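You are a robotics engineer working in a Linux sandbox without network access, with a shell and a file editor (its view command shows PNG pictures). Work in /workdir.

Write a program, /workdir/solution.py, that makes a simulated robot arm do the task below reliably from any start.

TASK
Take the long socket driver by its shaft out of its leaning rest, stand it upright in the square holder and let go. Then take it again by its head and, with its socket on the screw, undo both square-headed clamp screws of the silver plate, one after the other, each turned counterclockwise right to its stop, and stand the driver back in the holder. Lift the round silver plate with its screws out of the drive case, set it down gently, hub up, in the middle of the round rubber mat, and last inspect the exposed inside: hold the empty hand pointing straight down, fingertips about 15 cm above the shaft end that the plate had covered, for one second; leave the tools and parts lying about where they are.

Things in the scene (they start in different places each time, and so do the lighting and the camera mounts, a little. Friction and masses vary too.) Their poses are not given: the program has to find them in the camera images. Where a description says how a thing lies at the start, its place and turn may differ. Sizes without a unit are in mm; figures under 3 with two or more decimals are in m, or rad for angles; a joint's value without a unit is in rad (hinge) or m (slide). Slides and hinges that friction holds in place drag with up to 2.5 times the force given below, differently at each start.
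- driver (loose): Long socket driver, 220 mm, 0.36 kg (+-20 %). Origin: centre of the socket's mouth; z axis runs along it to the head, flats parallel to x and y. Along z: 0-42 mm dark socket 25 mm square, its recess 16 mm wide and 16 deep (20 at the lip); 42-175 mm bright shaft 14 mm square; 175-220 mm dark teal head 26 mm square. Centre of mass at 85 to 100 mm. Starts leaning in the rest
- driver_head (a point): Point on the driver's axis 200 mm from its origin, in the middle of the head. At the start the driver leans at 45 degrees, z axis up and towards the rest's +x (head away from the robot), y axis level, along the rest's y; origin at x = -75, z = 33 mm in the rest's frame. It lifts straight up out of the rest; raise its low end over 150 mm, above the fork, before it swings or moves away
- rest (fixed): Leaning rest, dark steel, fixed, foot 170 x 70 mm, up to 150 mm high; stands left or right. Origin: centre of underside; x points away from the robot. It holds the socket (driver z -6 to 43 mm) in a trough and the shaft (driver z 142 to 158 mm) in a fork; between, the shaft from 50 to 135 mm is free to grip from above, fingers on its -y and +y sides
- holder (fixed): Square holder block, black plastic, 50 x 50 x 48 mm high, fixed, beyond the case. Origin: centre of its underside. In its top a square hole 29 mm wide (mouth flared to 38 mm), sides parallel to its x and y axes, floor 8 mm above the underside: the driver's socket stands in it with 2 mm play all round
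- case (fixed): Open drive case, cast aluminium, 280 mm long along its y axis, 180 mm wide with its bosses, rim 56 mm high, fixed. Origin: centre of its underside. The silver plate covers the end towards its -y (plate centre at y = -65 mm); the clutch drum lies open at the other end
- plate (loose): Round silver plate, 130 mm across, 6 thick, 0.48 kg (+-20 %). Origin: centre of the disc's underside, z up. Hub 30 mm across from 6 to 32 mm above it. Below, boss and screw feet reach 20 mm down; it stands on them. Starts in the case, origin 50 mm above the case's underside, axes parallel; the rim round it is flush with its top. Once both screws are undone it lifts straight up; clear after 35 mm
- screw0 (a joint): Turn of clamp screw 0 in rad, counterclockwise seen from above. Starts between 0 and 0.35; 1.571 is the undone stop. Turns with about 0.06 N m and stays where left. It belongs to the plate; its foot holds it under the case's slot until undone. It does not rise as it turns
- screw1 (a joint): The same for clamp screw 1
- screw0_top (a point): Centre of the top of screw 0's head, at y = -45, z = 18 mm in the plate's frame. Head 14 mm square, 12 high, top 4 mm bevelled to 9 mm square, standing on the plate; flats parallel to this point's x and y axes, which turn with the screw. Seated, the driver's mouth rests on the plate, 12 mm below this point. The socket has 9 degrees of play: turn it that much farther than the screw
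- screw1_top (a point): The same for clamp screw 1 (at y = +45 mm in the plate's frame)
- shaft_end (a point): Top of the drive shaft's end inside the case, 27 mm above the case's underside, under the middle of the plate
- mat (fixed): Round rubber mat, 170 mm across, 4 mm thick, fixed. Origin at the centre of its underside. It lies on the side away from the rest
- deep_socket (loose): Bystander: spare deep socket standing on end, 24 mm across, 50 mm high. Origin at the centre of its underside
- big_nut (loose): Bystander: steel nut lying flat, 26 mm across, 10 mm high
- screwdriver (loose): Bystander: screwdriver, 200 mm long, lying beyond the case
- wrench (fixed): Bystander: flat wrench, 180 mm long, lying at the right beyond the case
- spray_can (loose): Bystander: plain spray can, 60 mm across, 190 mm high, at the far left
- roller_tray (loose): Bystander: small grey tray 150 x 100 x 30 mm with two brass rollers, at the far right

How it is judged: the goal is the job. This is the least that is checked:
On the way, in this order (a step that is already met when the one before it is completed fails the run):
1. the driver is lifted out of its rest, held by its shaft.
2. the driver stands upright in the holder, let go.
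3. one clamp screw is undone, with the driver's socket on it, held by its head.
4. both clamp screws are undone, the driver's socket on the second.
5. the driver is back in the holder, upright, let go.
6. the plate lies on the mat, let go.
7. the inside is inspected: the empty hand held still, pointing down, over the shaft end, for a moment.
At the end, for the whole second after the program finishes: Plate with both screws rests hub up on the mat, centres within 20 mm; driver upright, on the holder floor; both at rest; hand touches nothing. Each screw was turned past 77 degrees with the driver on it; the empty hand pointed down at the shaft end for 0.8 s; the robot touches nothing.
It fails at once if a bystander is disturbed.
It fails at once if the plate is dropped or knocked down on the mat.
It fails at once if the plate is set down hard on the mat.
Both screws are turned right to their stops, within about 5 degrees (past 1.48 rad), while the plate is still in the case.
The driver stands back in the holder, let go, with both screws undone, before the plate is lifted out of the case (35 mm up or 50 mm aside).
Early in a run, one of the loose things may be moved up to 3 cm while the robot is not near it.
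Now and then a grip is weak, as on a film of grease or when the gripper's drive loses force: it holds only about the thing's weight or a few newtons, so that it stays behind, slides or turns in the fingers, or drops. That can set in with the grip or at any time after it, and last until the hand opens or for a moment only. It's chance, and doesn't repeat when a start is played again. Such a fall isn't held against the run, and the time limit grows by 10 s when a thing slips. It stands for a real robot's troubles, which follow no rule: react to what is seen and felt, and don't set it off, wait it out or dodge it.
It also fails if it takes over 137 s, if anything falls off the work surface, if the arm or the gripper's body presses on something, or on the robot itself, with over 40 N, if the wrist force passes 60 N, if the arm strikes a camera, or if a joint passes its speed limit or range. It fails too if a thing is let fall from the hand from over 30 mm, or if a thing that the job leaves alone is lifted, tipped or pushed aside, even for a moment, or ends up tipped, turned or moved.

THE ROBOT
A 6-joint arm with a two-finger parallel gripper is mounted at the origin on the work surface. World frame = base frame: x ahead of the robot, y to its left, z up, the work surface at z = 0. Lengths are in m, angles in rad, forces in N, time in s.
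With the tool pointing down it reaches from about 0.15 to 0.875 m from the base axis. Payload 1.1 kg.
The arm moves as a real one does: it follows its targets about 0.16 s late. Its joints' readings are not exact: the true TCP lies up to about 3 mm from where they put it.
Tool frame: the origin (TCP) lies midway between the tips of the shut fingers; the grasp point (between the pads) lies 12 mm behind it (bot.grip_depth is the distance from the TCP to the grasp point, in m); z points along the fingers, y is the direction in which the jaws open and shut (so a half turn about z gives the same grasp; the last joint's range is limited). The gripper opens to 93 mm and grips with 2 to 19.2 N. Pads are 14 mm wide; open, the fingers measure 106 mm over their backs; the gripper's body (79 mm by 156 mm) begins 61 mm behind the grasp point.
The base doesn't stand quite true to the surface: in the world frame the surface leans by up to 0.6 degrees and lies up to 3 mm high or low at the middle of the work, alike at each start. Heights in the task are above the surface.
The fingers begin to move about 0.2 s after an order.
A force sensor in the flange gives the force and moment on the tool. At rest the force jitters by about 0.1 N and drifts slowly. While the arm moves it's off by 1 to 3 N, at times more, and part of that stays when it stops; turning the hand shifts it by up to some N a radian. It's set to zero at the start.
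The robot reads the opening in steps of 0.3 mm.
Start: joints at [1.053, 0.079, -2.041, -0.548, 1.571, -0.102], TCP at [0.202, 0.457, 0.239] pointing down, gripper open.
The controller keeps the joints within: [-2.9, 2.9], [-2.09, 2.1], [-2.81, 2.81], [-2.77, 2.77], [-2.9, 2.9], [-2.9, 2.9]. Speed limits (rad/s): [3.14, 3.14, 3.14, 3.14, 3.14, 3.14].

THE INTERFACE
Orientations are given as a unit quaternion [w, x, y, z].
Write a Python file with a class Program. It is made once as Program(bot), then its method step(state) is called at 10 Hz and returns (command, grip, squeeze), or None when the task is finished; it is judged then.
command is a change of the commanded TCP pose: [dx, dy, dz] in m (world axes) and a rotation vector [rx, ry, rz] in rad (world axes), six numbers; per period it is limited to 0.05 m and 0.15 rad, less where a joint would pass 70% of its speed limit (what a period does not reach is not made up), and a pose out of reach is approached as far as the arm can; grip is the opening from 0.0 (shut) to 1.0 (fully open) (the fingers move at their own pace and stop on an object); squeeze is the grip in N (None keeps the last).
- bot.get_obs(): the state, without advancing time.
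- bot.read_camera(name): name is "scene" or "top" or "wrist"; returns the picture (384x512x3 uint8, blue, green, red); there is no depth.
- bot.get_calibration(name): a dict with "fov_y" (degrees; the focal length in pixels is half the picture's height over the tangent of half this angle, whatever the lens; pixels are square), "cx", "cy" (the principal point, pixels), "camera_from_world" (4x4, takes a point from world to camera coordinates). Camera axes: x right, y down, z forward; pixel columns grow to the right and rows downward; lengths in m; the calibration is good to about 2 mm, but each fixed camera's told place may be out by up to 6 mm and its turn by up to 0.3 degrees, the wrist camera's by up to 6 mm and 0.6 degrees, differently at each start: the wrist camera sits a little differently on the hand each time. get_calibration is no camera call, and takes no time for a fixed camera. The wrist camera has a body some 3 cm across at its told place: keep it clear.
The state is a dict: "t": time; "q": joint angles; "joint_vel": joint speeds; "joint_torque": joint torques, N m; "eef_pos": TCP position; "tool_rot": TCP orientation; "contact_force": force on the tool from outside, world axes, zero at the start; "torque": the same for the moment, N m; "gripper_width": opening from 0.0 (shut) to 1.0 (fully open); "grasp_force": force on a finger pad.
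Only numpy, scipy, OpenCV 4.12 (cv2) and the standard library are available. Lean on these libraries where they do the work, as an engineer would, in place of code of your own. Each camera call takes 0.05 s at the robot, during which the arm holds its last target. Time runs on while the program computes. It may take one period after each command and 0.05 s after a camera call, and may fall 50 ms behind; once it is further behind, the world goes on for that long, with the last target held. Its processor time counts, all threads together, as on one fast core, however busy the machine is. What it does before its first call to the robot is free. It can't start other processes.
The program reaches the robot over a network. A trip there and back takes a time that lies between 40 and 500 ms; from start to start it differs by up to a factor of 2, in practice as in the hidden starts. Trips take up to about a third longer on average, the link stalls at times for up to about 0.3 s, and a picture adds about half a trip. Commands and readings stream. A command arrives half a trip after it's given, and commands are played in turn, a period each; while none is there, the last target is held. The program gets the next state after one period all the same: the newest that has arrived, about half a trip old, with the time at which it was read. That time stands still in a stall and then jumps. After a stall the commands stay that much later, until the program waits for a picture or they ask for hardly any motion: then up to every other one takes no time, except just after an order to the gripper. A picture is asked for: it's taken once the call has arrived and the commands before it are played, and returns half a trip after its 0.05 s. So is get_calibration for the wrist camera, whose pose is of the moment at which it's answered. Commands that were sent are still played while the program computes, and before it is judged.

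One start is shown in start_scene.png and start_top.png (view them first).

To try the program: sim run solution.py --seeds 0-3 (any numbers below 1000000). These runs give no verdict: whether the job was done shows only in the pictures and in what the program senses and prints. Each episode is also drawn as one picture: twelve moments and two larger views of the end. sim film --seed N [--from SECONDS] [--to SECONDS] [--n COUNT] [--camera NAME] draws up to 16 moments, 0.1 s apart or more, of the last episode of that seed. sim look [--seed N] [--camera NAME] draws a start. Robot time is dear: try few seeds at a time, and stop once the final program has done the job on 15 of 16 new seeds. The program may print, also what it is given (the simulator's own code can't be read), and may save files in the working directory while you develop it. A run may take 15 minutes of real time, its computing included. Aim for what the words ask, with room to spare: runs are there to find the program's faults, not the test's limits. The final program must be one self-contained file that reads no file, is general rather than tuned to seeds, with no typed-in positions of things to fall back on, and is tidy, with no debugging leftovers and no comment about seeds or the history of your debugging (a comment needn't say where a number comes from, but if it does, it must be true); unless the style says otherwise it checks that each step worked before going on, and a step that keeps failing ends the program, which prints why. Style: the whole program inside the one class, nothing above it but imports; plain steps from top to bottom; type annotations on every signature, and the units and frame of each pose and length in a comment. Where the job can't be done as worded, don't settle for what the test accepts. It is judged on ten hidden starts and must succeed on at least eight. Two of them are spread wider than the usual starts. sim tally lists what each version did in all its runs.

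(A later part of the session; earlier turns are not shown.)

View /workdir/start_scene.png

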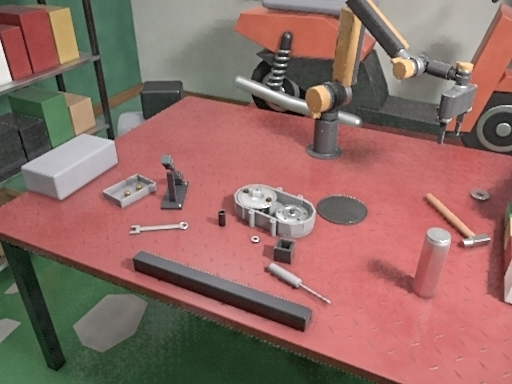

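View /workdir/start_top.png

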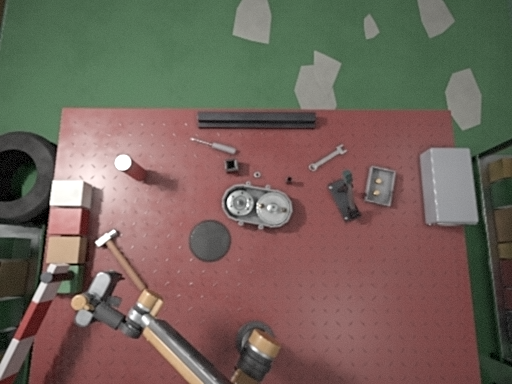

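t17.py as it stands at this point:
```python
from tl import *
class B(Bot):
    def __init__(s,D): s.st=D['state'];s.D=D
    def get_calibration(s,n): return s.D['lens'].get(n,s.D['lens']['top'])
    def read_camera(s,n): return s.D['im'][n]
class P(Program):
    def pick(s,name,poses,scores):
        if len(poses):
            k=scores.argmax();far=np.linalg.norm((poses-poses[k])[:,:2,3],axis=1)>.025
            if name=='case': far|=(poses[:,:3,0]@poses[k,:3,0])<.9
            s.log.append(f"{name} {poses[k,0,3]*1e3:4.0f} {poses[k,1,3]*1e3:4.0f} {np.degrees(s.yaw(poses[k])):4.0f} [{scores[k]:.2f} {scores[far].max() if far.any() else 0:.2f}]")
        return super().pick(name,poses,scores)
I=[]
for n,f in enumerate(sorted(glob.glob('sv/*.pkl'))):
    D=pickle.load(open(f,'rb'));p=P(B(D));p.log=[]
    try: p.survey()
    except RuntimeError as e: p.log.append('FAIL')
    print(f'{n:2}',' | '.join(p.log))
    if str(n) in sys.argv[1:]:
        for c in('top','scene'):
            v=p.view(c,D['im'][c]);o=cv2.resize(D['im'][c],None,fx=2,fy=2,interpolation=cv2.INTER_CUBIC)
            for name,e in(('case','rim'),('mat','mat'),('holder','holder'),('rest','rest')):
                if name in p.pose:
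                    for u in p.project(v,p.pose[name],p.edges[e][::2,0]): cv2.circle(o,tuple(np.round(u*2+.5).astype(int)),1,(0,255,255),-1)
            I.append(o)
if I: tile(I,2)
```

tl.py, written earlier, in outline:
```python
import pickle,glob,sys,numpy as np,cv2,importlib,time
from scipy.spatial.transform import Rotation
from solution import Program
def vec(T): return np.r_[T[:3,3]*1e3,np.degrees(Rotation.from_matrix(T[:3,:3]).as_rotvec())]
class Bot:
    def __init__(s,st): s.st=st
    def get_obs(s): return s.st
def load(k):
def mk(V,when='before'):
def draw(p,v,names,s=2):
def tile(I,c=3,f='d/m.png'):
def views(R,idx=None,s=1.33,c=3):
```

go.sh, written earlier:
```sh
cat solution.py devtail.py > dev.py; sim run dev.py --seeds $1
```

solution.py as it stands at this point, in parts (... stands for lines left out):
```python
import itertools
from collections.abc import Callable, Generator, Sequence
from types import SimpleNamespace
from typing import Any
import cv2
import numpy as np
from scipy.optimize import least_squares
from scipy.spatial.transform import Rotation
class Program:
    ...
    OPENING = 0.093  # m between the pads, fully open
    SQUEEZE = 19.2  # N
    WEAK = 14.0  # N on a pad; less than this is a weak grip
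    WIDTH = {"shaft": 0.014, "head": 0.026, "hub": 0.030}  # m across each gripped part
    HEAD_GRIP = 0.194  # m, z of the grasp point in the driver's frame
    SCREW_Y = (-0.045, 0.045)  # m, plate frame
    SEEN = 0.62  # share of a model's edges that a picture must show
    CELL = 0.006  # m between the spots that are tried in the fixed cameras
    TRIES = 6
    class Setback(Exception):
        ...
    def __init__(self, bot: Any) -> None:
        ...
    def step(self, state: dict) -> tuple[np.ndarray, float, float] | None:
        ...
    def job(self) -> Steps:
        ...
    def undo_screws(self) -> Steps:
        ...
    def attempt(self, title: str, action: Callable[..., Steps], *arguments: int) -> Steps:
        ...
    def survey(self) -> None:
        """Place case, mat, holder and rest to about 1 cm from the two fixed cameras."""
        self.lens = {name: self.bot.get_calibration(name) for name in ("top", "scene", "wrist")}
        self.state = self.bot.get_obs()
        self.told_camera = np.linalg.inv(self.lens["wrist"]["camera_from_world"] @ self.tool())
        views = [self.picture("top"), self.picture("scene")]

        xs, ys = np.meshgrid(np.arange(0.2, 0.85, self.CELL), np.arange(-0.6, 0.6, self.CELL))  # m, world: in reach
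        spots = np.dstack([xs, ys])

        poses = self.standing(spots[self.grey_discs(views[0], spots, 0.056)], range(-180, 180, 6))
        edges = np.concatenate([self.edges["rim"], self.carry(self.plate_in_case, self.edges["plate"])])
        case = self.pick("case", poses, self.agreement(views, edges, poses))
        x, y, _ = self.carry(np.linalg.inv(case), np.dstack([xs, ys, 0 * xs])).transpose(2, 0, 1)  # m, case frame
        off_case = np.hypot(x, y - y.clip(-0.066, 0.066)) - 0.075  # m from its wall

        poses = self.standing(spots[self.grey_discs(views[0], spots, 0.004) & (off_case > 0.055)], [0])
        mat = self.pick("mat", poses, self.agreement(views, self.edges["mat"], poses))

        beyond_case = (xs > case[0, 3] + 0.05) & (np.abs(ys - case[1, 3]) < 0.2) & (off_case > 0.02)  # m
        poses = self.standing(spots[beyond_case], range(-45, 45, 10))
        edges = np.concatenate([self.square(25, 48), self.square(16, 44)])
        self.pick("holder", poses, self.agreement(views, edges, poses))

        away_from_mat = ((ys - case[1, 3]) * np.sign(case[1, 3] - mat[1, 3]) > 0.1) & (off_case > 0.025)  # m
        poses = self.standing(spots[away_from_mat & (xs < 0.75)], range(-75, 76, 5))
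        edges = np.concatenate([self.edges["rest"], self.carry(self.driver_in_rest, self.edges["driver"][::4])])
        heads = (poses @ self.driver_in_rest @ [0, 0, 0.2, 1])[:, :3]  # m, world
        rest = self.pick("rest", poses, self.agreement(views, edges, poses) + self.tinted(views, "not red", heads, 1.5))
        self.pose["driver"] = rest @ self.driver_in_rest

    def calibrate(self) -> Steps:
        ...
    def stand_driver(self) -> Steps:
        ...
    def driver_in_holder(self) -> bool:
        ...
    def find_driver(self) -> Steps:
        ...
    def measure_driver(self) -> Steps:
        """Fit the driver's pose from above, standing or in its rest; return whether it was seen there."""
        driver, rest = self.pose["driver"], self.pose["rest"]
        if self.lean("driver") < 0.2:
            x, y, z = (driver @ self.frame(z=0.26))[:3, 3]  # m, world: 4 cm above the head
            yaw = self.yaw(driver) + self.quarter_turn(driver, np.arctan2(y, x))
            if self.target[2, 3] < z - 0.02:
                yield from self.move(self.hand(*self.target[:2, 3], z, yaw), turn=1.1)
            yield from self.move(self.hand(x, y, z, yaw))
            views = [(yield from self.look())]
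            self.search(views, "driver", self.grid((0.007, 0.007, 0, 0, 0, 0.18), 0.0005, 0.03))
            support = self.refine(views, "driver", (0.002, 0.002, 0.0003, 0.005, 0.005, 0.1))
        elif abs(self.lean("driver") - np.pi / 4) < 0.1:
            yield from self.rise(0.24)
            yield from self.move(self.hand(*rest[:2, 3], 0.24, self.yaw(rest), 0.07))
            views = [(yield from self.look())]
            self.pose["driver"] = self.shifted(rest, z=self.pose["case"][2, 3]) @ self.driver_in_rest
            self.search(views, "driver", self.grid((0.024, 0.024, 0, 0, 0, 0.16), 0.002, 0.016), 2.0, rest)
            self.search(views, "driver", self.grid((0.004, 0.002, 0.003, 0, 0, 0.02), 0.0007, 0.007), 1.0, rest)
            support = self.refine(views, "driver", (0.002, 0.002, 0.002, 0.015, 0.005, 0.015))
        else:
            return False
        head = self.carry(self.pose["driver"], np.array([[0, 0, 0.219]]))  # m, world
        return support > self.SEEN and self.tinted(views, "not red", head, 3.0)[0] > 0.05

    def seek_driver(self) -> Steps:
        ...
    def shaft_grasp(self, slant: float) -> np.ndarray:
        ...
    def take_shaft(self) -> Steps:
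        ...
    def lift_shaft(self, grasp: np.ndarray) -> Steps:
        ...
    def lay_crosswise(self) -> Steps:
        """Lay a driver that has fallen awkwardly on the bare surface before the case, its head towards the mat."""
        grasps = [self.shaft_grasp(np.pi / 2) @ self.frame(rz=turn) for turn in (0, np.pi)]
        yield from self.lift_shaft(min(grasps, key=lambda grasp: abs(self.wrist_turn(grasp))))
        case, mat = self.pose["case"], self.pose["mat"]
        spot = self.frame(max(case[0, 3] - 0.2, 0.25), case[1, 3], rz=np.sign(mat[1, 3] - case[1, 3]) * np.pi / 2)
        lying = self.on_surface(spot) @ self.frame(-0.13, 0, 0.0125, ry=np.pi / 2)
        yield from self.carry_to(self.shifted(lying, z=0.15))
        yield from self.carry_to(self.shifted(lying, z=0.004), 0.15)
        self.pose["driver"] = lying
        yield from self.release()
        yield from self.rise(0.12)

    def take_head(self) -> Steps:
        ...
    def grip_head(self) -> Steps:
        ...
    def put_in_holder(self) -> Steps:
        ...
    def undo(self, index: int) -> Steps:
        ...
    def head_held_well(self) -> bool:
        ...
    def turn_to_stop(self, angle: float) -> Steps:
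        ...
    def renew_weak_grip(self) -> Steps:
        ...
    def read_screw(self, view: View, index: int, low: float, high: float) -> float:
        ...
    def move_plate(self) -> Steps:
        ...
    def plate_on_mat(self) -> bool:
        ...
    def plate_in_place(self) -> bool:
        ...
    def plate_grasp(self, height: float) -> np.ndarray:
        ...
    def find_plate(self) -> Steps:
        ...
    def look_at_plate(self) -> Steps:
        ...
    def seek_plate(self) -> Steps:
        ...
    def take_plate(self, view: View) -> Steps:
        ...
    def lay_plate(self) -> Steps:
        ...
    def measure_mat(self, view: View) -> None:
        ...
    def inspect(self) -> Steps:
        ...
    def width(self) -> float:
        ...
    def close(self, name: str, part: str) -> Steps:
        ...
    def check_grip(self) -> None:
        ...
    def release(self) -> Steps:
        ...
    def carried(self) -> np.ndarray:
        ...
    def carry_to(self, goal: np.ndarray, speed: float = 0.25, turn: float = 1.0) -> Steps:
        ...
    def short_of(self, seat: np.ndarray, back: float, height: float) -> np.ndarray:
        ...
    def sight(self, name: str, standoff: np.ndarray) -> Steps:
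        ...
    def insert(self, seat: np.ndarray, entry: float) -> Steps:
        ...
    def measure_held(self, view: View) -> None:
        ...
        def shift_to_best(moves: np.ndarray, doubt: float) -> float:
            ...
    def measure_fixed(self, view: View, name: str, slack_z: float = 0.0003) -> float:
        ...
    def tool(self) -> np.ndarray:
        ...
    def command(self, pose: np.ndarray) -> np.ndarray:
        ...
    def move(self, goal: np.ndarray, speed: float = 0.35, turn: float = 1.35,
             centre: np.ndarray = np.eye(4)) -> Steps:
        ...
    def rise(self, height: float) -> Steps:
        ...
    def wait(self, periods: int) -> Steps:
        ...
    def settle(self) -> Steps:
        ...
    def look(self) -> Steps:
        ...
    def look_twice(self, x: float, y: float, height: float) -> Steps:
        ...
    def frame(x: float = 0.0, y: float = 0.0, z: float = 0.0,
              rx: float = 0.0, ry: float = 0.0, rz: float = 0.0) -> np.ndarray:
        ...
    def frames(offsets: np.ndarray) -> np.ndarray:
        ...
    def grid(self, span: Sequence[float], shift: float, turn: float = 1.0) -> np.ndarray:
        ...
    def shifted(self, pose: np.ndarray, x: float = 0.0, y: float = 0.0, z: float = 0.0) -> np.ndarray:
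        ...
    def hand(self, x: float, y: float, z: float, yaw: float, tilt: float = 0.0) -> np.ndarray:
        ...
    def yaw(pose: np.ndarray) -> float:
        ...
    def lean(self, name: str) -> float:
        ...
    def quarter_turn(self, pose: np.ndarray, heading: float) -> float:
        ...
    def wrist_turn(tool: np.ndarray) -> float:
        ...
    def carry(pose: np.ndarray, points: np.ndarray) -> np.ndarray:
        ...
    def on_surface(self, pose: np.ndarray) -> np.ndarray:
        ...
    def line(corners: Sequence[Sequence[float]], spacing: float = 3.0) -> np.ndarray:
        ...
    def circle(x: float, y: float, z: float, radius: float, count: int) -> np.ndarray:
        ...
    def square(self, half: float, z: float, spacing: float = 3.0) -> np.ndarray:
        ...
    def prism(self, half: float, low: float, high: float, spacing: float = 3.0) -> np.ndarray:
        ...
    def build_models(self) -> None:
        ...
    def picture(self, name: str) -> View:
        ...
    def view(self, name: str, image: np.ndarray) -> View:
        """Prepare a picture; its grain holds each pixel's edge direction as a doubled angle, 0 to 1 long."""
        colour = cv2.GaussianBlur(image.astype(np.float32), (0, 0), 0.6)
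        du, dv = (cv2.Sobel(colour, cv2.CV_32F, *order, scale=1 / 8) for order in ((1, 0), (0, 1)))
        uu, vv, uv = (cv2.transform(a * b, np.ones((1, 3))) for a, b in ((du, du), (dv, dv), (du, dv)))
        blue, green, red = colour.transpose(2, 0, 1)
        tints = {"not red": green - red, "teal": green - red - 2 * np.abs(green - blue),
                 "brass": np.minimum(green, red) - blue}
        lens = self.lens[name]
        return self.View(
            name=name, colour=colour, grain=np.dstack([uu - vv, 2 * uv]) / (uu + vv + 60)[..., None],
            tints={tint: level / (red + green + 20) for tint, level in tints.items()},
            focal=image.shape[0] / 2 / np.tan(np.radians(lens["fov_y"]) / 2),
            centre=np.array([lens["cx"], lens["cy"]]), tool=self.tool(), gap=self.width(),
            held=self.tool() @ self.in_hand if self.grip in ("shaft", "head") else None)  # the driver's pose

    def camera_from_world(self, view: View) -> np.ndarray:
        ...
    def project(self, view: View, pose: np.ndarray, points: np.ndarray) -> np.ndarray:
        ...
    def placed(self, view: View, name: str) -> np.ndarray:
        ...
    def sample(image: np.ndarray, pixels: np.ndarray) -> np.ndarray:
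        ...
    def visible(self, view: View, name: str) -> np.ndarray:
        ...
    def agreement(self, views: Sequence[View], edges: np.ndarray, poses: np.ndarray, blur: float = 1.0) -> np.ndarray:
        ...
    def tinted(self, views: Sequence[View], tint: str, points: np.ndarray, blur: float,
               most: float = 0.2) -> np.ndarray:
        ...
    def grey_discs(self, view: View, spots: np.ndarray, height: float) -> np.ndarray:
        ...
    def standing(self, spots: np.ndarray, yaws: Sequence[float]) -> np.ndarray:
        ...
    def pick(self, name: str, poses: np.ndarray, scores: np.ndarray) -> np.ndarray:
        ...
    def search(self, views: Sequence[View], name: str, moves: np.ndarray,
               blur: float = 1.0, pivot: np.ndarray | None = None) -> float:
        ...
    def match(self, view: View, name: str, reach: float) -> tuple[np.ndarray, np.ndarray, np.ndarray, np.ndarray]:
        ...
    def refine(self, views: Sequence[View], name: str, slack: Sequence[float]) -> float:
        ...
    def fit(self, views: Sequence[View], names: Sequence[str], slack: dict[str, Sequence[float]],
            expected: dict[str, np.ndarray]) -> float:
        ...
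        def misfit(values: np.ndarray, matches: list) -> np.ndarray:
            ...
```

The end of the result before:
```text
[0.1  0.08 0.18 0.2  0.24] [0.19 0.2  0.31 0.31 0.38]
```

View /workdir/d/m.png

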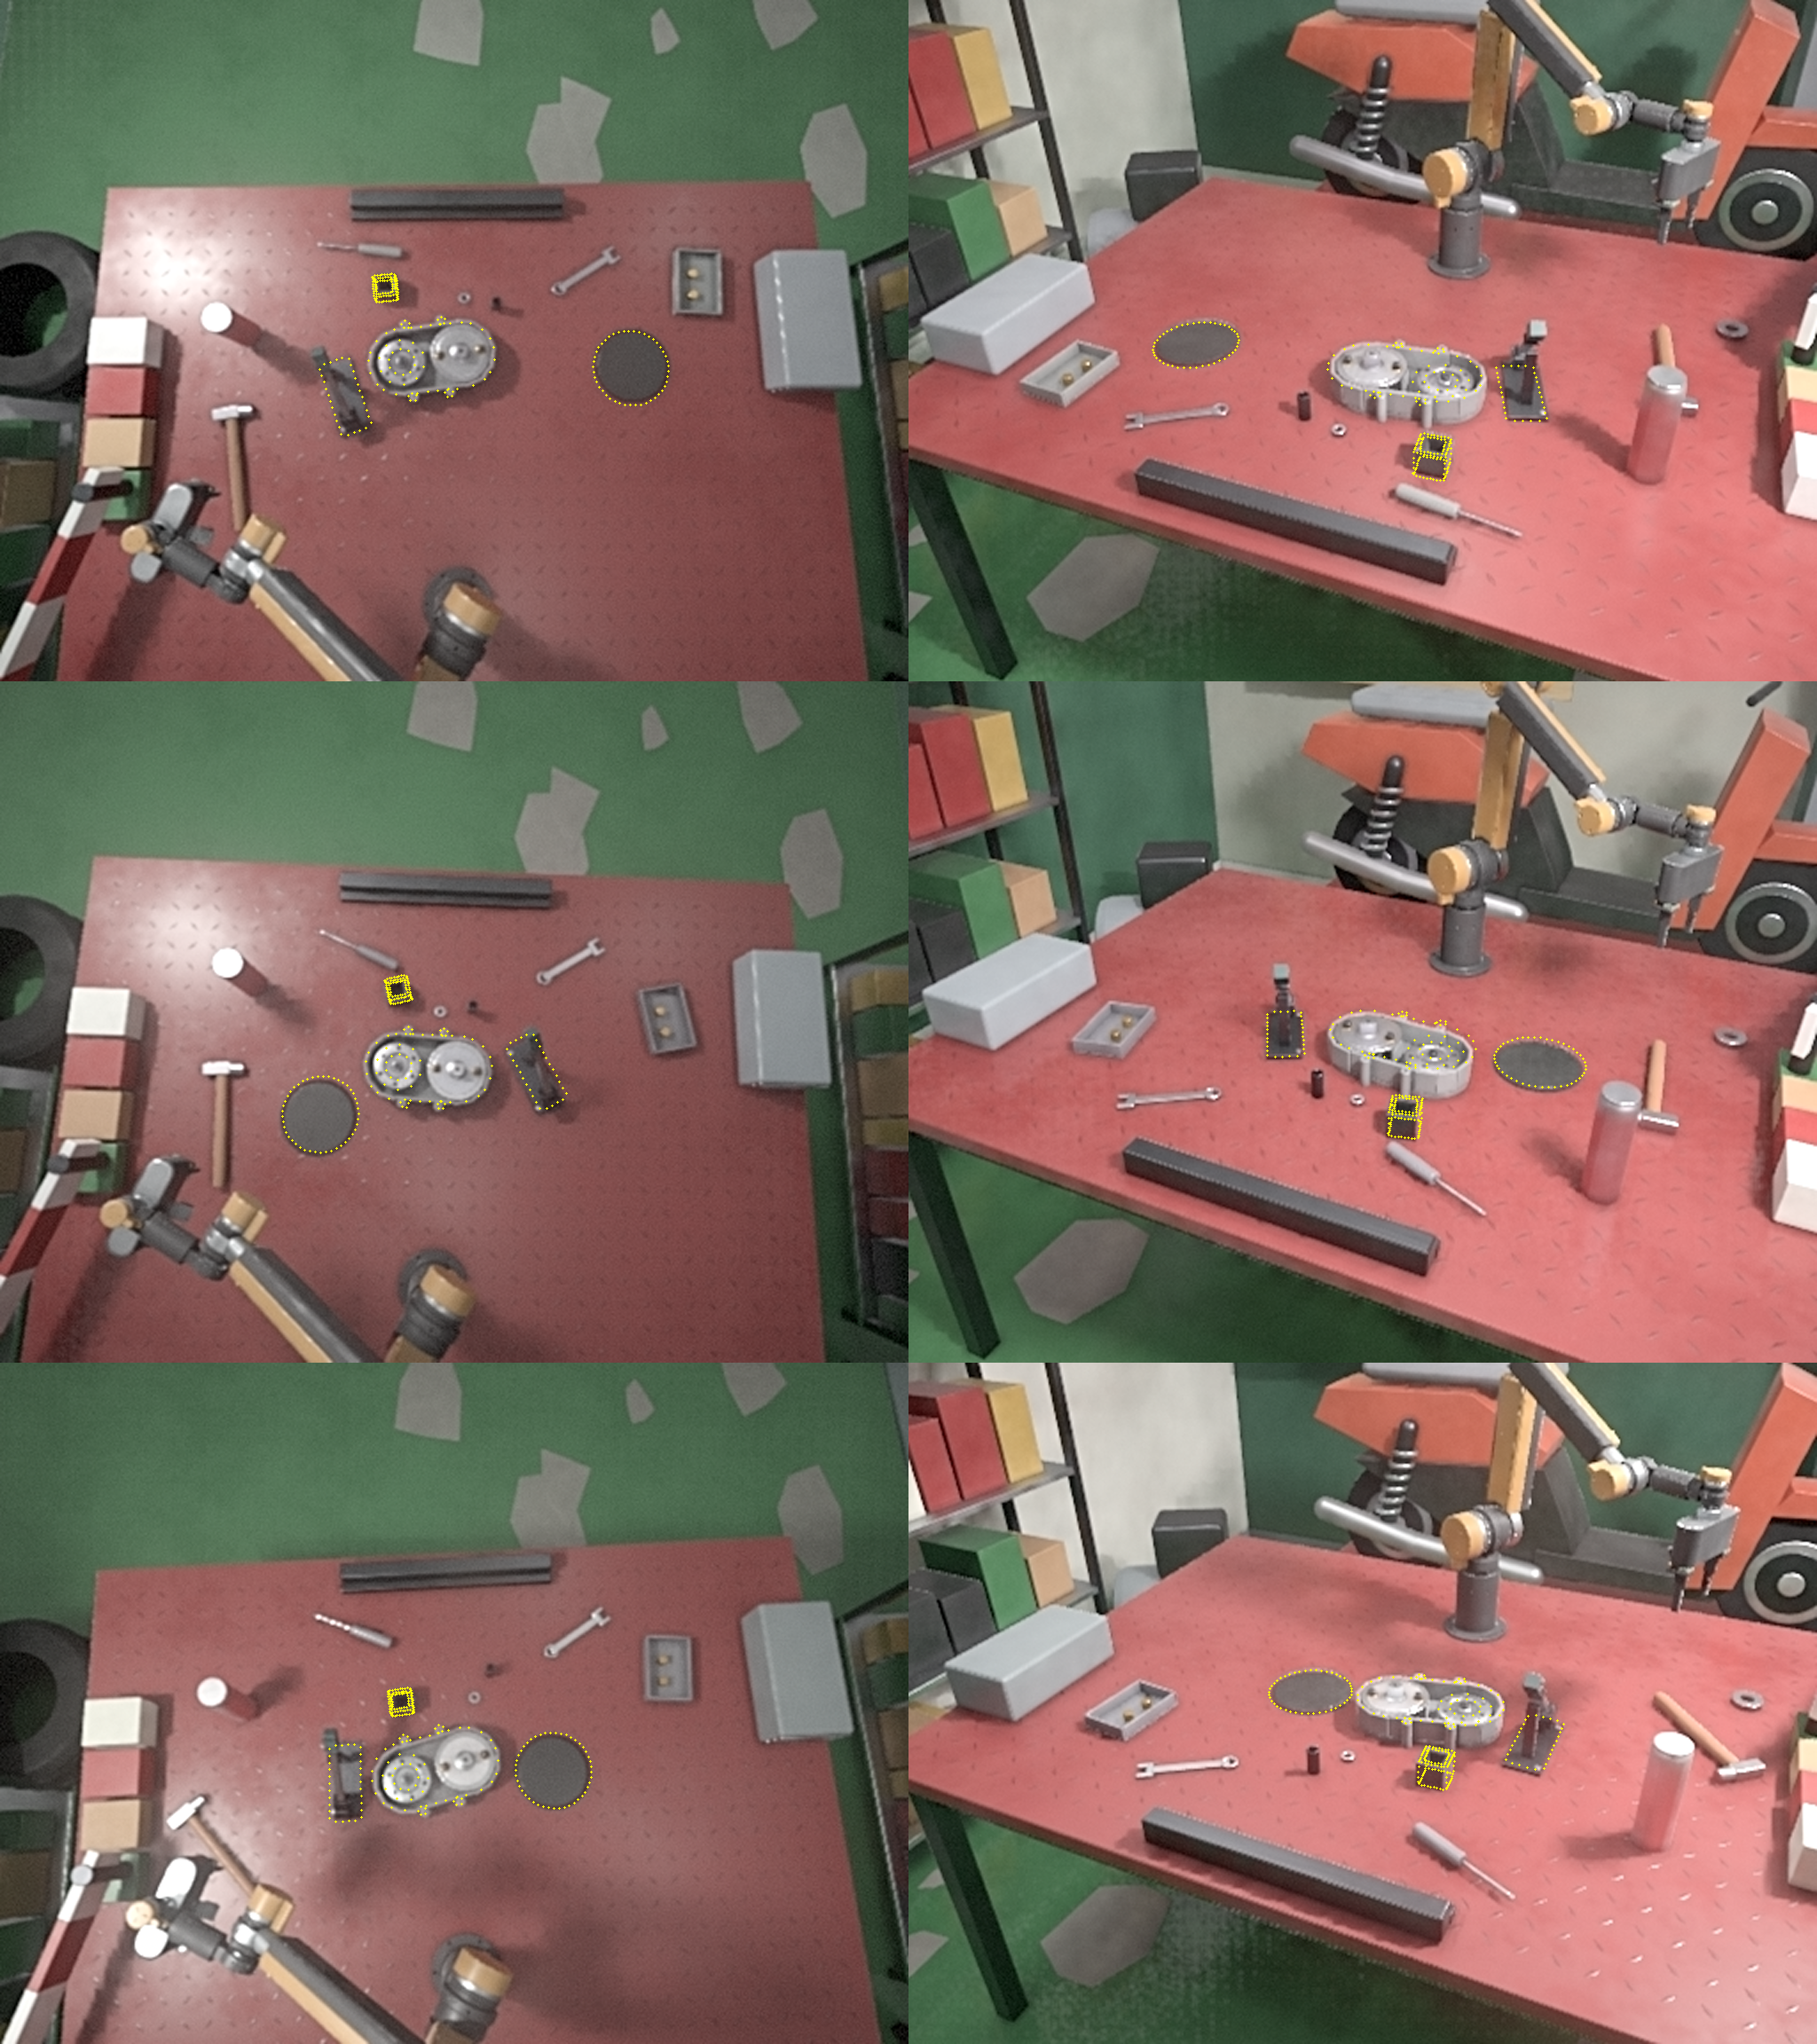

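```bash
cd /workdir && cat > ed.py <<'E'
s=open('solution.py').read()
def rep(a,b,n=1):
    global s
    assert s.count(a)==n,(a,s.count(a)); s=s.replace(a,b)
rep('''        self.pick("holder", poses, self.agreement(views, edges, poses))
''','''        holes = poses[:, :3, 3] + [0, 0, 0.046]  # m, world
        self.pick("holder", poses, self.agreement(views, edges, poses) + 0.5 * self.tinted(views, "dark", holes, 1.0))
''')
rep('''"brass": np.minimum(green, red) - blue}''','''"brass": np.minimum(green, red) - blue, "dark": np.median(red + green) / 2 - red - green}''')
rep('''((ys - case[1, 3]) * np.sign(case[1, 3] - mat[1, 3]) > 0.1) & (off_case > 0.025)  # m''','''(ys * np.sign(mat[1, 3]) < -0.05) & (off_case > 0.025)  # m''')
rep('rz=np.sign(mat[1, 3] - case[1, 3]) * np.pi / 2','rz=np.sign(mat[1, 3]) * np.pi / 2')
open('solution.py','w').write(s)
E
python3 ed.py; OMP_NUM_THREADS=1 python3 t17.py > d/sv.txt; grep -c FAIL d/sv.txt; python3 - <<'E'
import re,numpy as np
A=np.array([[float(x) for x in re.findall(r'-?\d+\.?\d*',l)] for l in open('/workdir/d/sv.txt')])[:,1:].reshape(-1,4,5)
print((A[:,:,3]-A[:,:,4]).min(0),A[:,:,3].min(0));d=A[:,2,:2]-A[:,0,:2];print(d.min(0),d.max(0))
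E
for s in 209 210 211 212 213 214 217 218 219 220 221; do sim look --seed $s --camera top | tail -1; done
```

```text
0
[0.03 0.29 0.19 0.09] [0.33 0.61 0.44 0.26]
[156.  24.] [186. 108.]
picture: /workdir/pics/look_6.png
picture: /workdir/pics/look_7.png
picture: /workdir/pics/look_8.png
picture: /workdir/pics/look_9.png
picture: /workdir/pics/look_10.png
picture: /workdir/pics/look_11.png
picture: /workdir/pics/look_12.png
picture: /workdir/pics/look_13.png
picture: /workdir/pics/look_14.png
picture: /workdir/pics/look_15.png
picture: /workdir/pics/look_16.png
```

```bash
cd /workdir && python3 - <<'E'
import cv2,pickle,glob,numpy as np
F=sorted(glob.glob('sv/*.pkl'));S=[209,210,211,212,213,214,217,218,219,220,221]
for n in (13,14,20):
    im=pickle.load(open(F[n],'rb'))['im']['top']
    d=[np.abs(cv2.resize(cv2.imread(f'pics/look_{6+i}.png'),(512,384)).astype(int)-im).mean() for i in range(11)];print(n,S[np.argmin(d)],round(min(d),1))
E
```

```text
13 212 2.8
14 213 2.8
20 219 2.7
```

```bash
cd /workdir && sh go.sh 100,212,219 || true
```

```text
seed 100: ran (93.35 s, 1.68 s of it while the program computed)
  peaks (forces smoothed over 0.04 s; joint_speed as a share of its limit): {'wrist_N': 14.55, 'joint_speed': 0.65}
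  printed:
    d/r_1799217433213276.pkl
    Done.
seed 212: ran (96.36 s, 1.68 s of it while the program computed)
  peaks (forces smoothed over 0.04 s; joint_speed as a share of its limit): {'wrist_N': 10.71, 'joint_speed': 0.66}
  printed:
    d/r_1799217433059818.pkl
    Done.
seed 219: ran (89.12 s, 1.69 s of it while the program computed)
  peaks (forces smoothed over 0.04 s; joint_speed as a share of its limit): {'wrist_N': 15.76, 'joint_speed': 0.7}
  printed:
    d/r_1799217433064552.pkl
    Done.
seed 100 drawn, picture: /workdir/pics/film_101_100.png
seed 212 drawn, picture: /workdir/pics/film_101_212.png
seed 219 drawn, picture: /workdir/pics/film_101_219.png
3 run
```

```bash
cd /workdir && python3 - <<'E'
from tl import *
import re,collections
S=collections.defaultdict(list);T=[]
for f in sorted(glob.glob('d/r_*'))[8:]:
    R=pickle.load(open(f,'rb'))
    for e in R['E']:
        m=re.search(r'fit v(\d+) (\S+) (\w+)',e)
        if m:
            V=R['V'][int(m[1])];w=[x for x in V['where'].split('/') if x not in('look','attempt')]
            k=(m[3],w[-1],V['grip'])
            if m[3]=='driver' and w[-1] in('measure_driver','find_driver'):
                p,v=mk(V,'after');k+=('up' if p.lean('driver')<.2 else 'rest',)
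                T.append((k[-1],round(p.tinted([v],'not red',p.carry(p.pose['driver'],np.array([[0,0,.219]])),3.,1.)[0],2)))
            S[k].append(float(m[2]))
for k,v in S.items(): print(k,len(v),sorted(v)[:7])
for k in('up','rest'):print(k,sorted(float(t) for a,t in T if a==k)[:10])
E
```

View /workdir/pics/film_101_219.png

```text
('case', 'calibrate', None) 24 [0.9, 0.91, 0.91, 0.92, 0.93, 0.93, 0.93]
('holder', 'calibrate', None) 24 [0.84, 0.87, 0.87, 0.88, 0.88, 0.89, 0.89]
('driver', 'find_driver', None, 'rest') 9 [0.41, 0.81, 0.81, 0.85, 0.87, 0.88, 0.89]
('driver', 'put_in_holder', 'shaft') 5 [0.36, 0.84, 0.85, 0.85, 0.87]
('holder', 'put_in_holder', 'shaft') 9 [0.6, 0.64, 0.91, 0.94, 0.94, 0.95, 0.96]
('driver', 'find_driver', None, 'up') 17 [0.63, 0.78, 0.78, 0.79, 0.8, 0.82, 0.83]
('driver', 'align', 'head') 35 [0.58, 0.7, 0.71, 0.75, 0.75, 0.75, 0.77]
('plate', 'align', 'head') 24 [0.79, 0.85, 0.92, 0.92, 0.92, 0.93, 0.94]
('holder', 'align', 'head') 11 [0.81, 0.83, 0.84, 0.86, 0.91, 0.91, 0.92]
('plate', 'find_plate', None) 20 [0.38, 0.4, 0.45, 0.48, 0.51, 0.54, 0.62]
('plate', 'lay_plate', 'hub') 21 [0.1, 0.79, 0.81, 0.81, 0.82, 0.83, 0.86]
('mat', 'lay_plate', 'hub') 21 [0.6, 0.77, 0.8, 0.84, 0.88, 0.89, 0.89]
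('driver', 'seek_driver', None) 1 [0.94]
('plate', 'undo', 'head') 4 [0.91, 0.96, 0.97, 0.98]
('driver', 'measure_driver', None, 'rest') 18 [0.79, 0.81, 0.81, 0.83, 0.83, 0.84, 0.84]
('holder', 'sight', 'shaft') 19 [0.0, 0.08, 0.6, 0.93, 0.95, 0.95, 0.95]
('driver', 'measure_driver', None, 'up') 33 [0.7, 0.74, 0.76, 0.76, 0.77, 0.77, 0.78]
('plate', 'sight', 'head') 34 [0.84, 0.86, 0.88, 0.89, 0.89, 0.9, 0.9]
('holder', 'sight', 'head') 15 [0.89, 0.91, 0.94, 0.94, 0.94, 0.95, 0.95]
('plate', 'look_at_plate', None) 34 [0.27, 0.41, 0.82, 0.83, 0.87, 0.87, 0.88]
('driver', 'look_twice', None) 5 [0.38, 0.6, 0.87, 0.92, 0.95]
('plate', 'look_twice', None) 2 [0.82, 0.91]
('mat', 'look_at_plate', None) 8 [0.82, 0.83, 0.86, 0.91, 0.92, 0.94, 0.94]
up [-0.2, 0.29, 0.3, 0.3, 0.3, 0.31, 0.31, 0.31, 0.31, 0.31]
rest [-0.19, 0.33, 0.37, 0.39, 0.4, 0.42, 0.43, 0.43, 0.44, 0.47]
```

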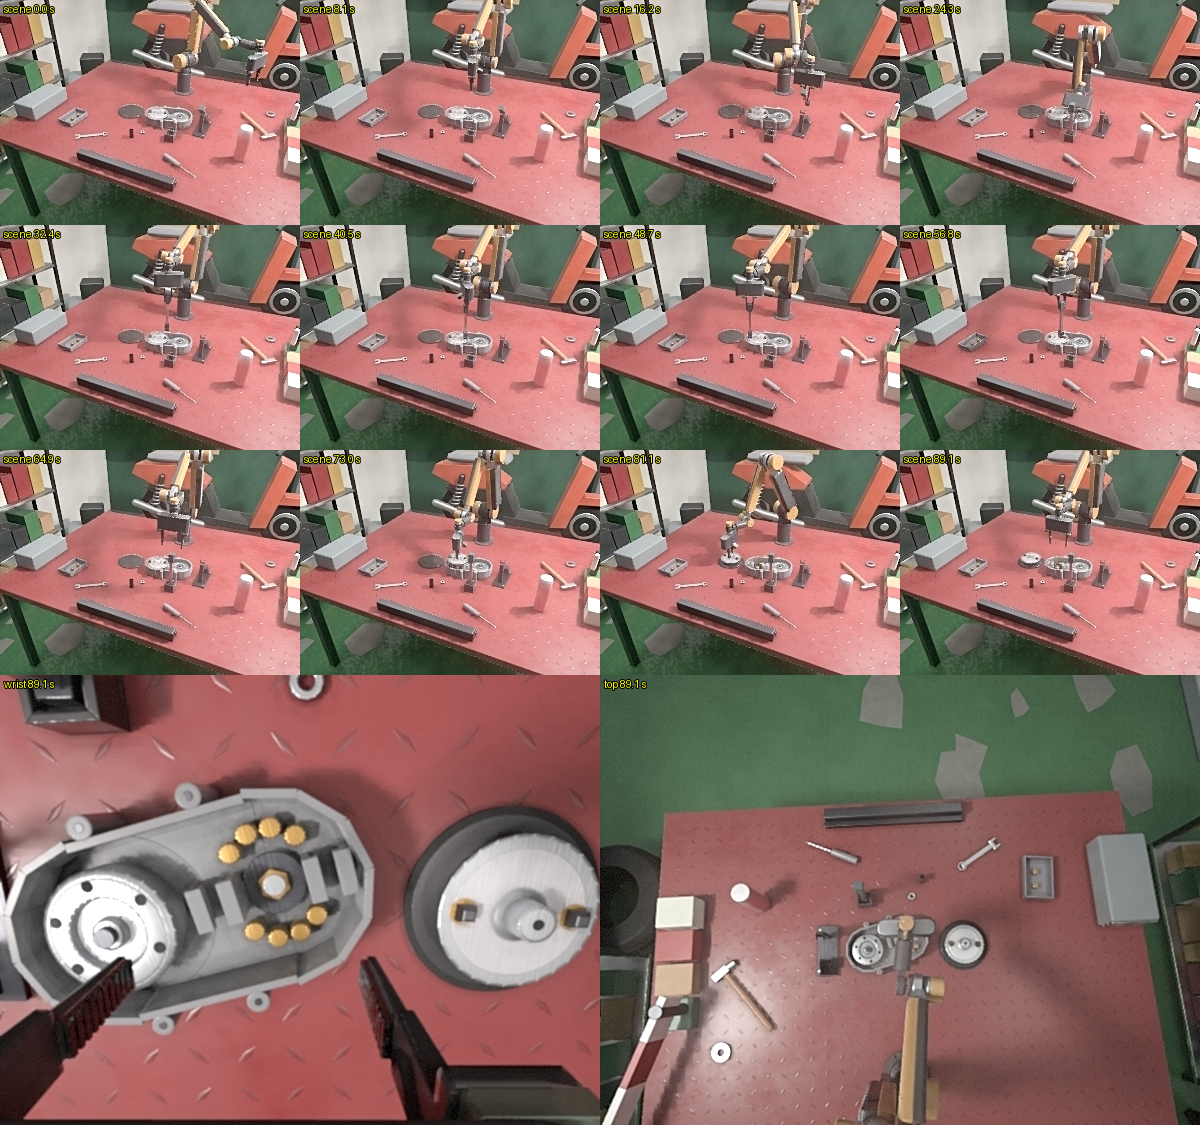

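```bash
cd /workdir && sed -i 's/return support > self.SEEN and self.tinted/return support > 0.55 and self.tinted/' solution.py && awk 'length>120' solution.py; md5sum solution.py; sim run solution.py --seeds 104-107 | grep -v drawn
```

```text
86c8fefe2f0c579e2d37aaa5214e29d1  solution.py
seed 104: ran (95.61 s, 1.68 s of it while the program computed)
  peaks (forces smoothed over 0.04 s; joint_speed as a share of its limit): {'wrist_N': 18.03, 'joint_speed': 0.69}
  printed:
    Done.
seed 105: ran (91.34 s, 1.64 s of it while the program computed)
  peaks (forces smoothed over 0.04 s; joint_speed as a share of its limit): {'wrist_N': 9.85, 'joint_speed': 0.67}
  printed:
    Done.
seed 106: ran (97.01 s, 1.68 s of it while the program computed)
  peaks (forces smoothed over 0.04 s; joint_speed as a share of its limit): {'wrist_N': 12.39, 'joint_speed': 0.66}
  printed:
    Done.
seed 107: ran (109.67 s, 1.91 s of it while the program computed)
  peaks (forces smoothed over 0.04 s; joint_speed as a share of its limit): {'wrist_N': 15.84, 'joint_speed': 0.65}
  printed:
    36.3 s, undoing screw 1: the socket did not seat
    41.5 s, undoing screw 1: the socket did not seat
    Done.
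4 run
```

```bash
cd /workdir && sh go.sh 107 | grep -v drawn; python3 tl.py e -1 | sed -n 1,60p; sim film --seed 107 --from 28 --to 42 --n 8 --camera wrist | tail -1
```

```text
seed 107: ran (86.88 s, 1.72 s of it while the program computed)
  peaks (forces smoothed over 0.04 s; joint_speed as a share of its limit): {'wrist_N': 10.5, 'joint_speed': 0.65}
  printed:
    d/r_1799217640940561.pkl
    Done.
1 run
1.0 attempt calibrating the wrist camera
1.0   calibrate
1.0     rise 0.26
8.5     fit v3 0.95 case [519.5, -72.7, -2.5, 0.2, 0.2, 6.0]
8.5     fit v3 0.94 holder [681.8, 15.8, -3.2, 0.2, 0.1, 13.9]
8.5 attempt standing the driver in the holder
8.5   stand_driver
8.5     find_driver
8.5       measure_driver
8.5         rise 0.24
10.9         fit v4 0.87 driver [409.7, 244.2, 26.7, 12.0, 44.0, -28.5]
10.9         -> True
10.9     take_shaft
10.9       lift_shaft
12.9         close driver shaft
15.7     put_in_holder
15.7       sight holder
18.0         fit v5 0.97 holder [680.4, 20.1, -3.2, 0.2, 0.1, 15.5]
18.0         -> namespace(
20.0       insert 0.03
23.4       release
24.3     find_driver
24.3       measure_driver
26.5         fit v6 0.86 driver [680.7, 19.9, 4.9, 0.3, 0.1, 12.4]
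26.5         -> True
26.5 undo_screws
26.5   attempt undoing screw 1 1
26.5     undo 1
26.5       find_driver
26.5       take_head
26.5         grip_head
27.4           close driver head
29.8       sight plate
31.9         fit v7 0.97 plate [526.3, -138.3, 47.2, 0.2, 0.2, 6.1]
31.9         -> namespace(
32.6       insert 0.006
35.3       renew_weak_grip
35.3       turn_to_stop 1.3207963267948966
40.3         -> True
40.3       renew_weak_grip
41.2   attempt undoing screw 0 0
41.2     undo 0
41.2       sight plate
44.0         fit v8 0.9 plate [529.3, -138.0, 47.2, 0.2, 0.2, 9.9]
44.0         -> namespace(
44.7       insert 0.006
47.3       renew_weak_grip
47.3       turn_to_stop 1.4807963267948965
52.5         -> True
52.5       renew_weak_grip
53.4   attempt putting the driver back
53.4     stand_driver
53.4       put_in_holder
53.4         sight holder
56.3           fit v9 0.97 holder [680.6, 18.0, -3.2, 0.2, 0.1, 14.0]
56.3           -> namespace(
57.2         insert 0.03
60.7         release
61.6       find_driver
61.6         measure_driver
picture: /workdir/pics/part_2_107.png
```

```bash
cd /workdir && sim run solution.py --seeds 108-111 | grep -v drawn
```

```text
seed 108: ran (86.51 s, 1.65 s of it while the program computed)
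  peaks (forces smoothed over 0.04 s; joint_speed as a share of its limit): {'wrist_N': 12.04, 'joint_speed': 0.69}
  printed:
    Done.
seed 109: ran (90.54 s, 1.62 s of it while the program computed)
  peaks (forces smoothed over 0.04 s; joint_speed as a share of its limit): {'wrist_N': 11.79, 'joint_speed': 0.68}
  printed:
    Done.
seed 110: ran (98.38 s, 1.71 s of it while the program computed)
  peaks (forces smoothed over 0.04 s; joint_speed as a share of its limit): {'wrist_N': 10.76, 'joint_speed': 0.7}
  printed:
    Done.
seed 111: ran (86.86 s, 1.73 s of it while the program computed)
  peaks (forces smoothed over 0.04 s; joint_speed as a share of its limit): {'wrist_N': 17.0, 'joint_speed': 0.7}
  printed:
    Done.
4 run
```

```bash
cd /workdir && sim run solution.py --seeds 112-115 | grep -v drawn
```

```text
seed 112: ran (92.33 s, 1.69 s of it while the program computed)
  peaks (forces smoothed over 0.04 s; joint_speed as a share of its limit): {'wrist_N': 14.72, 'joint_speed': 0.67}
  printed:
    Done.
seed 113: ran (99.13 s, 1.55 s of it while the program computed)
  peaks (forces smoothed over 0.04 s; joint_speed as a share of its limit): {'wrist_N': 15.42, 'joint_speed': 0.69}
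  printed:
    Done.
seed 114: ran (95.81 s, 1.62 s of it while the program computed)
  peaks (forces smoothed over 0.04 s; joint_speed as a share of its limit): {'wrist_N': 14.91, 'joint_speed': 0.66}
  printed:
    Done.
seed 115: ran (89.61 s, 1.62 s of it while the program computed)
  peaks (forces smoothed over 0.04 s; joint_speed as a share of its limit): {'wrist_N': 12.38, 'joint_speed': 0.7}
  printed:
    Done.
4 run
```

```bash
cd /workdir && sim run solution.py --seeds 116-119 | grep -v drawn; python3 - <<'E'
import cv2,glob,numpy as np,os
I=[]
for s in range(104,120):
    fs=sorted(glob.glob(f'pics/film_*_{s}.png'),key=os.path.getmtime);im=cv2.imread(fs[0])
    w=cv2.resize(im[675:,:600],(300,225),interpolation=cv2.INTER_AREA);t=im[790:1060,660:1160]
    sc=cv2.resize(im[500:660,920:1200],(394,225),interpolation=cv2.INTER_CUBIC)
    o=np.hstack([cv2.resize(t,(416,225)),sc]);cv2.putText(o,str(s),(4,18),0,.6,(255,255,255),2);I.append(o)
cv2.imwrite('d/m.png',np.vstack([np.hstack(I[i:i+2]) for i in range(0,16,2)]))
E
```

View /workdir/d/m.png

```bash
cd /workdir && sim tally | tail -40; md5sum solution.py; wc -l solution.py; grep -niE "seed|debug|open\(|todo" solution.py; python3 - <<'E'
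import ast
t=ast.parse(open('/workdir/solution.py').read())
print([type(n).__name__ for n in t.body])
for n in ast.walk(t):
    if isinstance(n,ast.FunctionDef):
        if n.returns is None or any(a.annotation is None and a.arg!='self' for a in n.args.args): print('unannotated',n.name)
src=open('/workdir/solution.py').read()
print([n.name for n in ast.walk(t) if isinstance(n,ast.FunctionDef) and src.count(n.name)<2])
E
```

```text
seed 116: ran (93.94 s, 1.69 s of it while the program computed)
  peaks (forces smoothed over 0.04 s; joint_speed as a share of its limit): {'wrist_N': 17.85, 'joint_speed': 0.67}
  printed:
    Done.
seed 117: ran (92.29 s, 1.64 s of it while the program computed)
  peaks (forces smoothed over 0.04 s; joint_speed as a share of its limit): {'wrist_N': 9.7, 'joint_speed': 0.7}
  printed:
    Done.
seed 118: ran (92.56 s, 1.55 s of it while the program computed)
  peaks (forces smoothed over 0.04 s; joint_speed as a share of its limit): {'wrist_N': 18.91, 'joint_speed': 0.66}
  printed:
    Done.
seed 119: ran (92.58 s, 1.79 s of it while the program computed)
  peaks (forces smoothed over 0.04 s; joint_speed as a share of its limit): {'wrist_N': 9.8, 'joint_speed': 0.69}
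  printed:
    Done.
4 run
```

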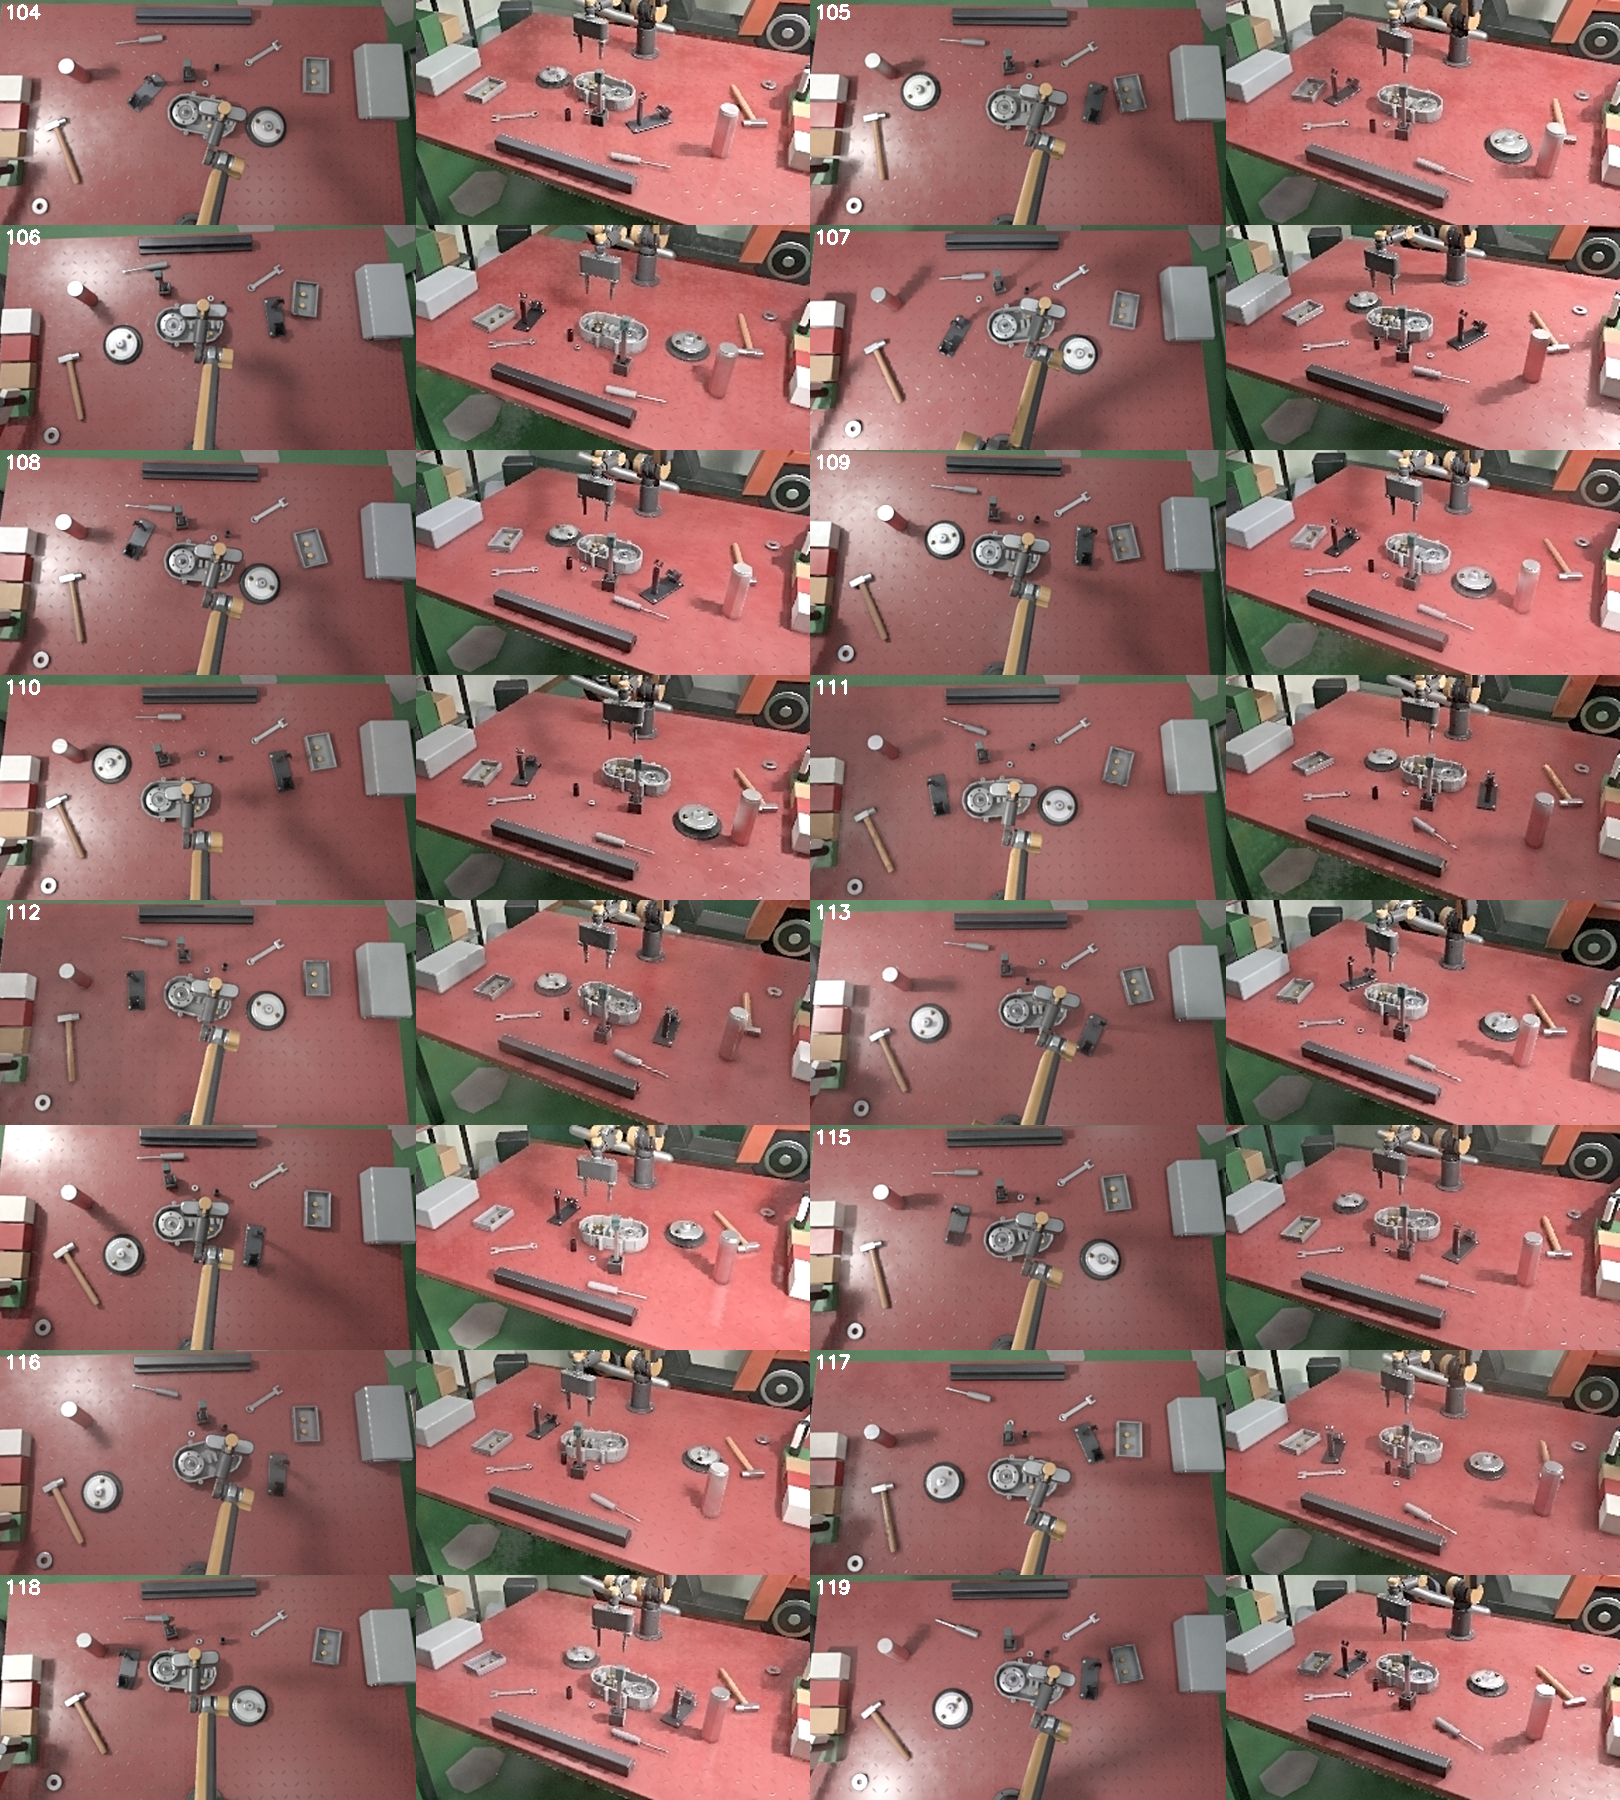

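```text
versions 1-6: 18 runs
version 7, dev.py: 6 runs, on seeds 10-15; peak wrist force 47 N, highest fall 7 mm, largest shift of a thing to be left alone 0 mm
version 8, dev.py: 4 runs, on seeds 10-13; peak wrist force 18 N, highest fall 0 mm, largest shift of a thing to be left alone 0 mm
version 9, dev.py: 4 runs, on seeds 20-23; peak wrist force 26 N, highest fall 98 mm, largest shift of a thing to be left alone 0 mm
version 10, dev.py: 4 runs, on seeds 22-25; peak wrist force 30 N, highest fall 0 mm, largest shift of a thing to be left alone 0 mm
version 11, dev.py: 3 runs, on seeds 26-28; peak wrist force 15 N, highest fall 64 mm, largest shift of a thing to be left alone 0 mm
version 12, dev.py: 4 runs, on seeds 29-32; peak wrist force 22 N, highest fall 145 mm, largest shift of a thing to be left alone 0 mm
version 13, dev.py: 2 runs, on seeds 33-34; peak wrist force 15 N, highest fall 0 mm, largest shift of a thing to be left alone 0 mm
version 14, solution.py: 4 runs, on seeds 100-103; peak wrist force 15 N, highest fall 0 mm, largest shift of a thing to be left alone 0 mm
version 15, probe3.py: 49 runs, on seeds 100,200-247; peak wrist force 0 N, highest fall 0 mm, largest shift of a thing to be left alone 0 mm
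version 16, dev.py: 3 runs, on seeds 100,212,219; peak wrist force 16 N, highest fall 0 mm, largest shift of a thing to be left alone 0 mm
version 17, solution.py as it stands: 16 runs, on seeds 104-119; peak wrist force 19 N, highest fall 0 mm, largest shift of a thing to be left alone 0 mm
version 18, dev.py: 1 runs, on seeds 107; peak wrist force 10 N, highest fall 0 mm, largest shift of a thing to be left alone 0 mm
86c8fefe2f0c579e2d37aaa5214e29d1  solution.py
1005 solution.py
['Import', 'ImportFrom', 'ImportFrom', 'ImportFrom', 'Import', 'Import', 'ImportFrom', 'ImportFrom', 'ClassDef']
['__init__']
```

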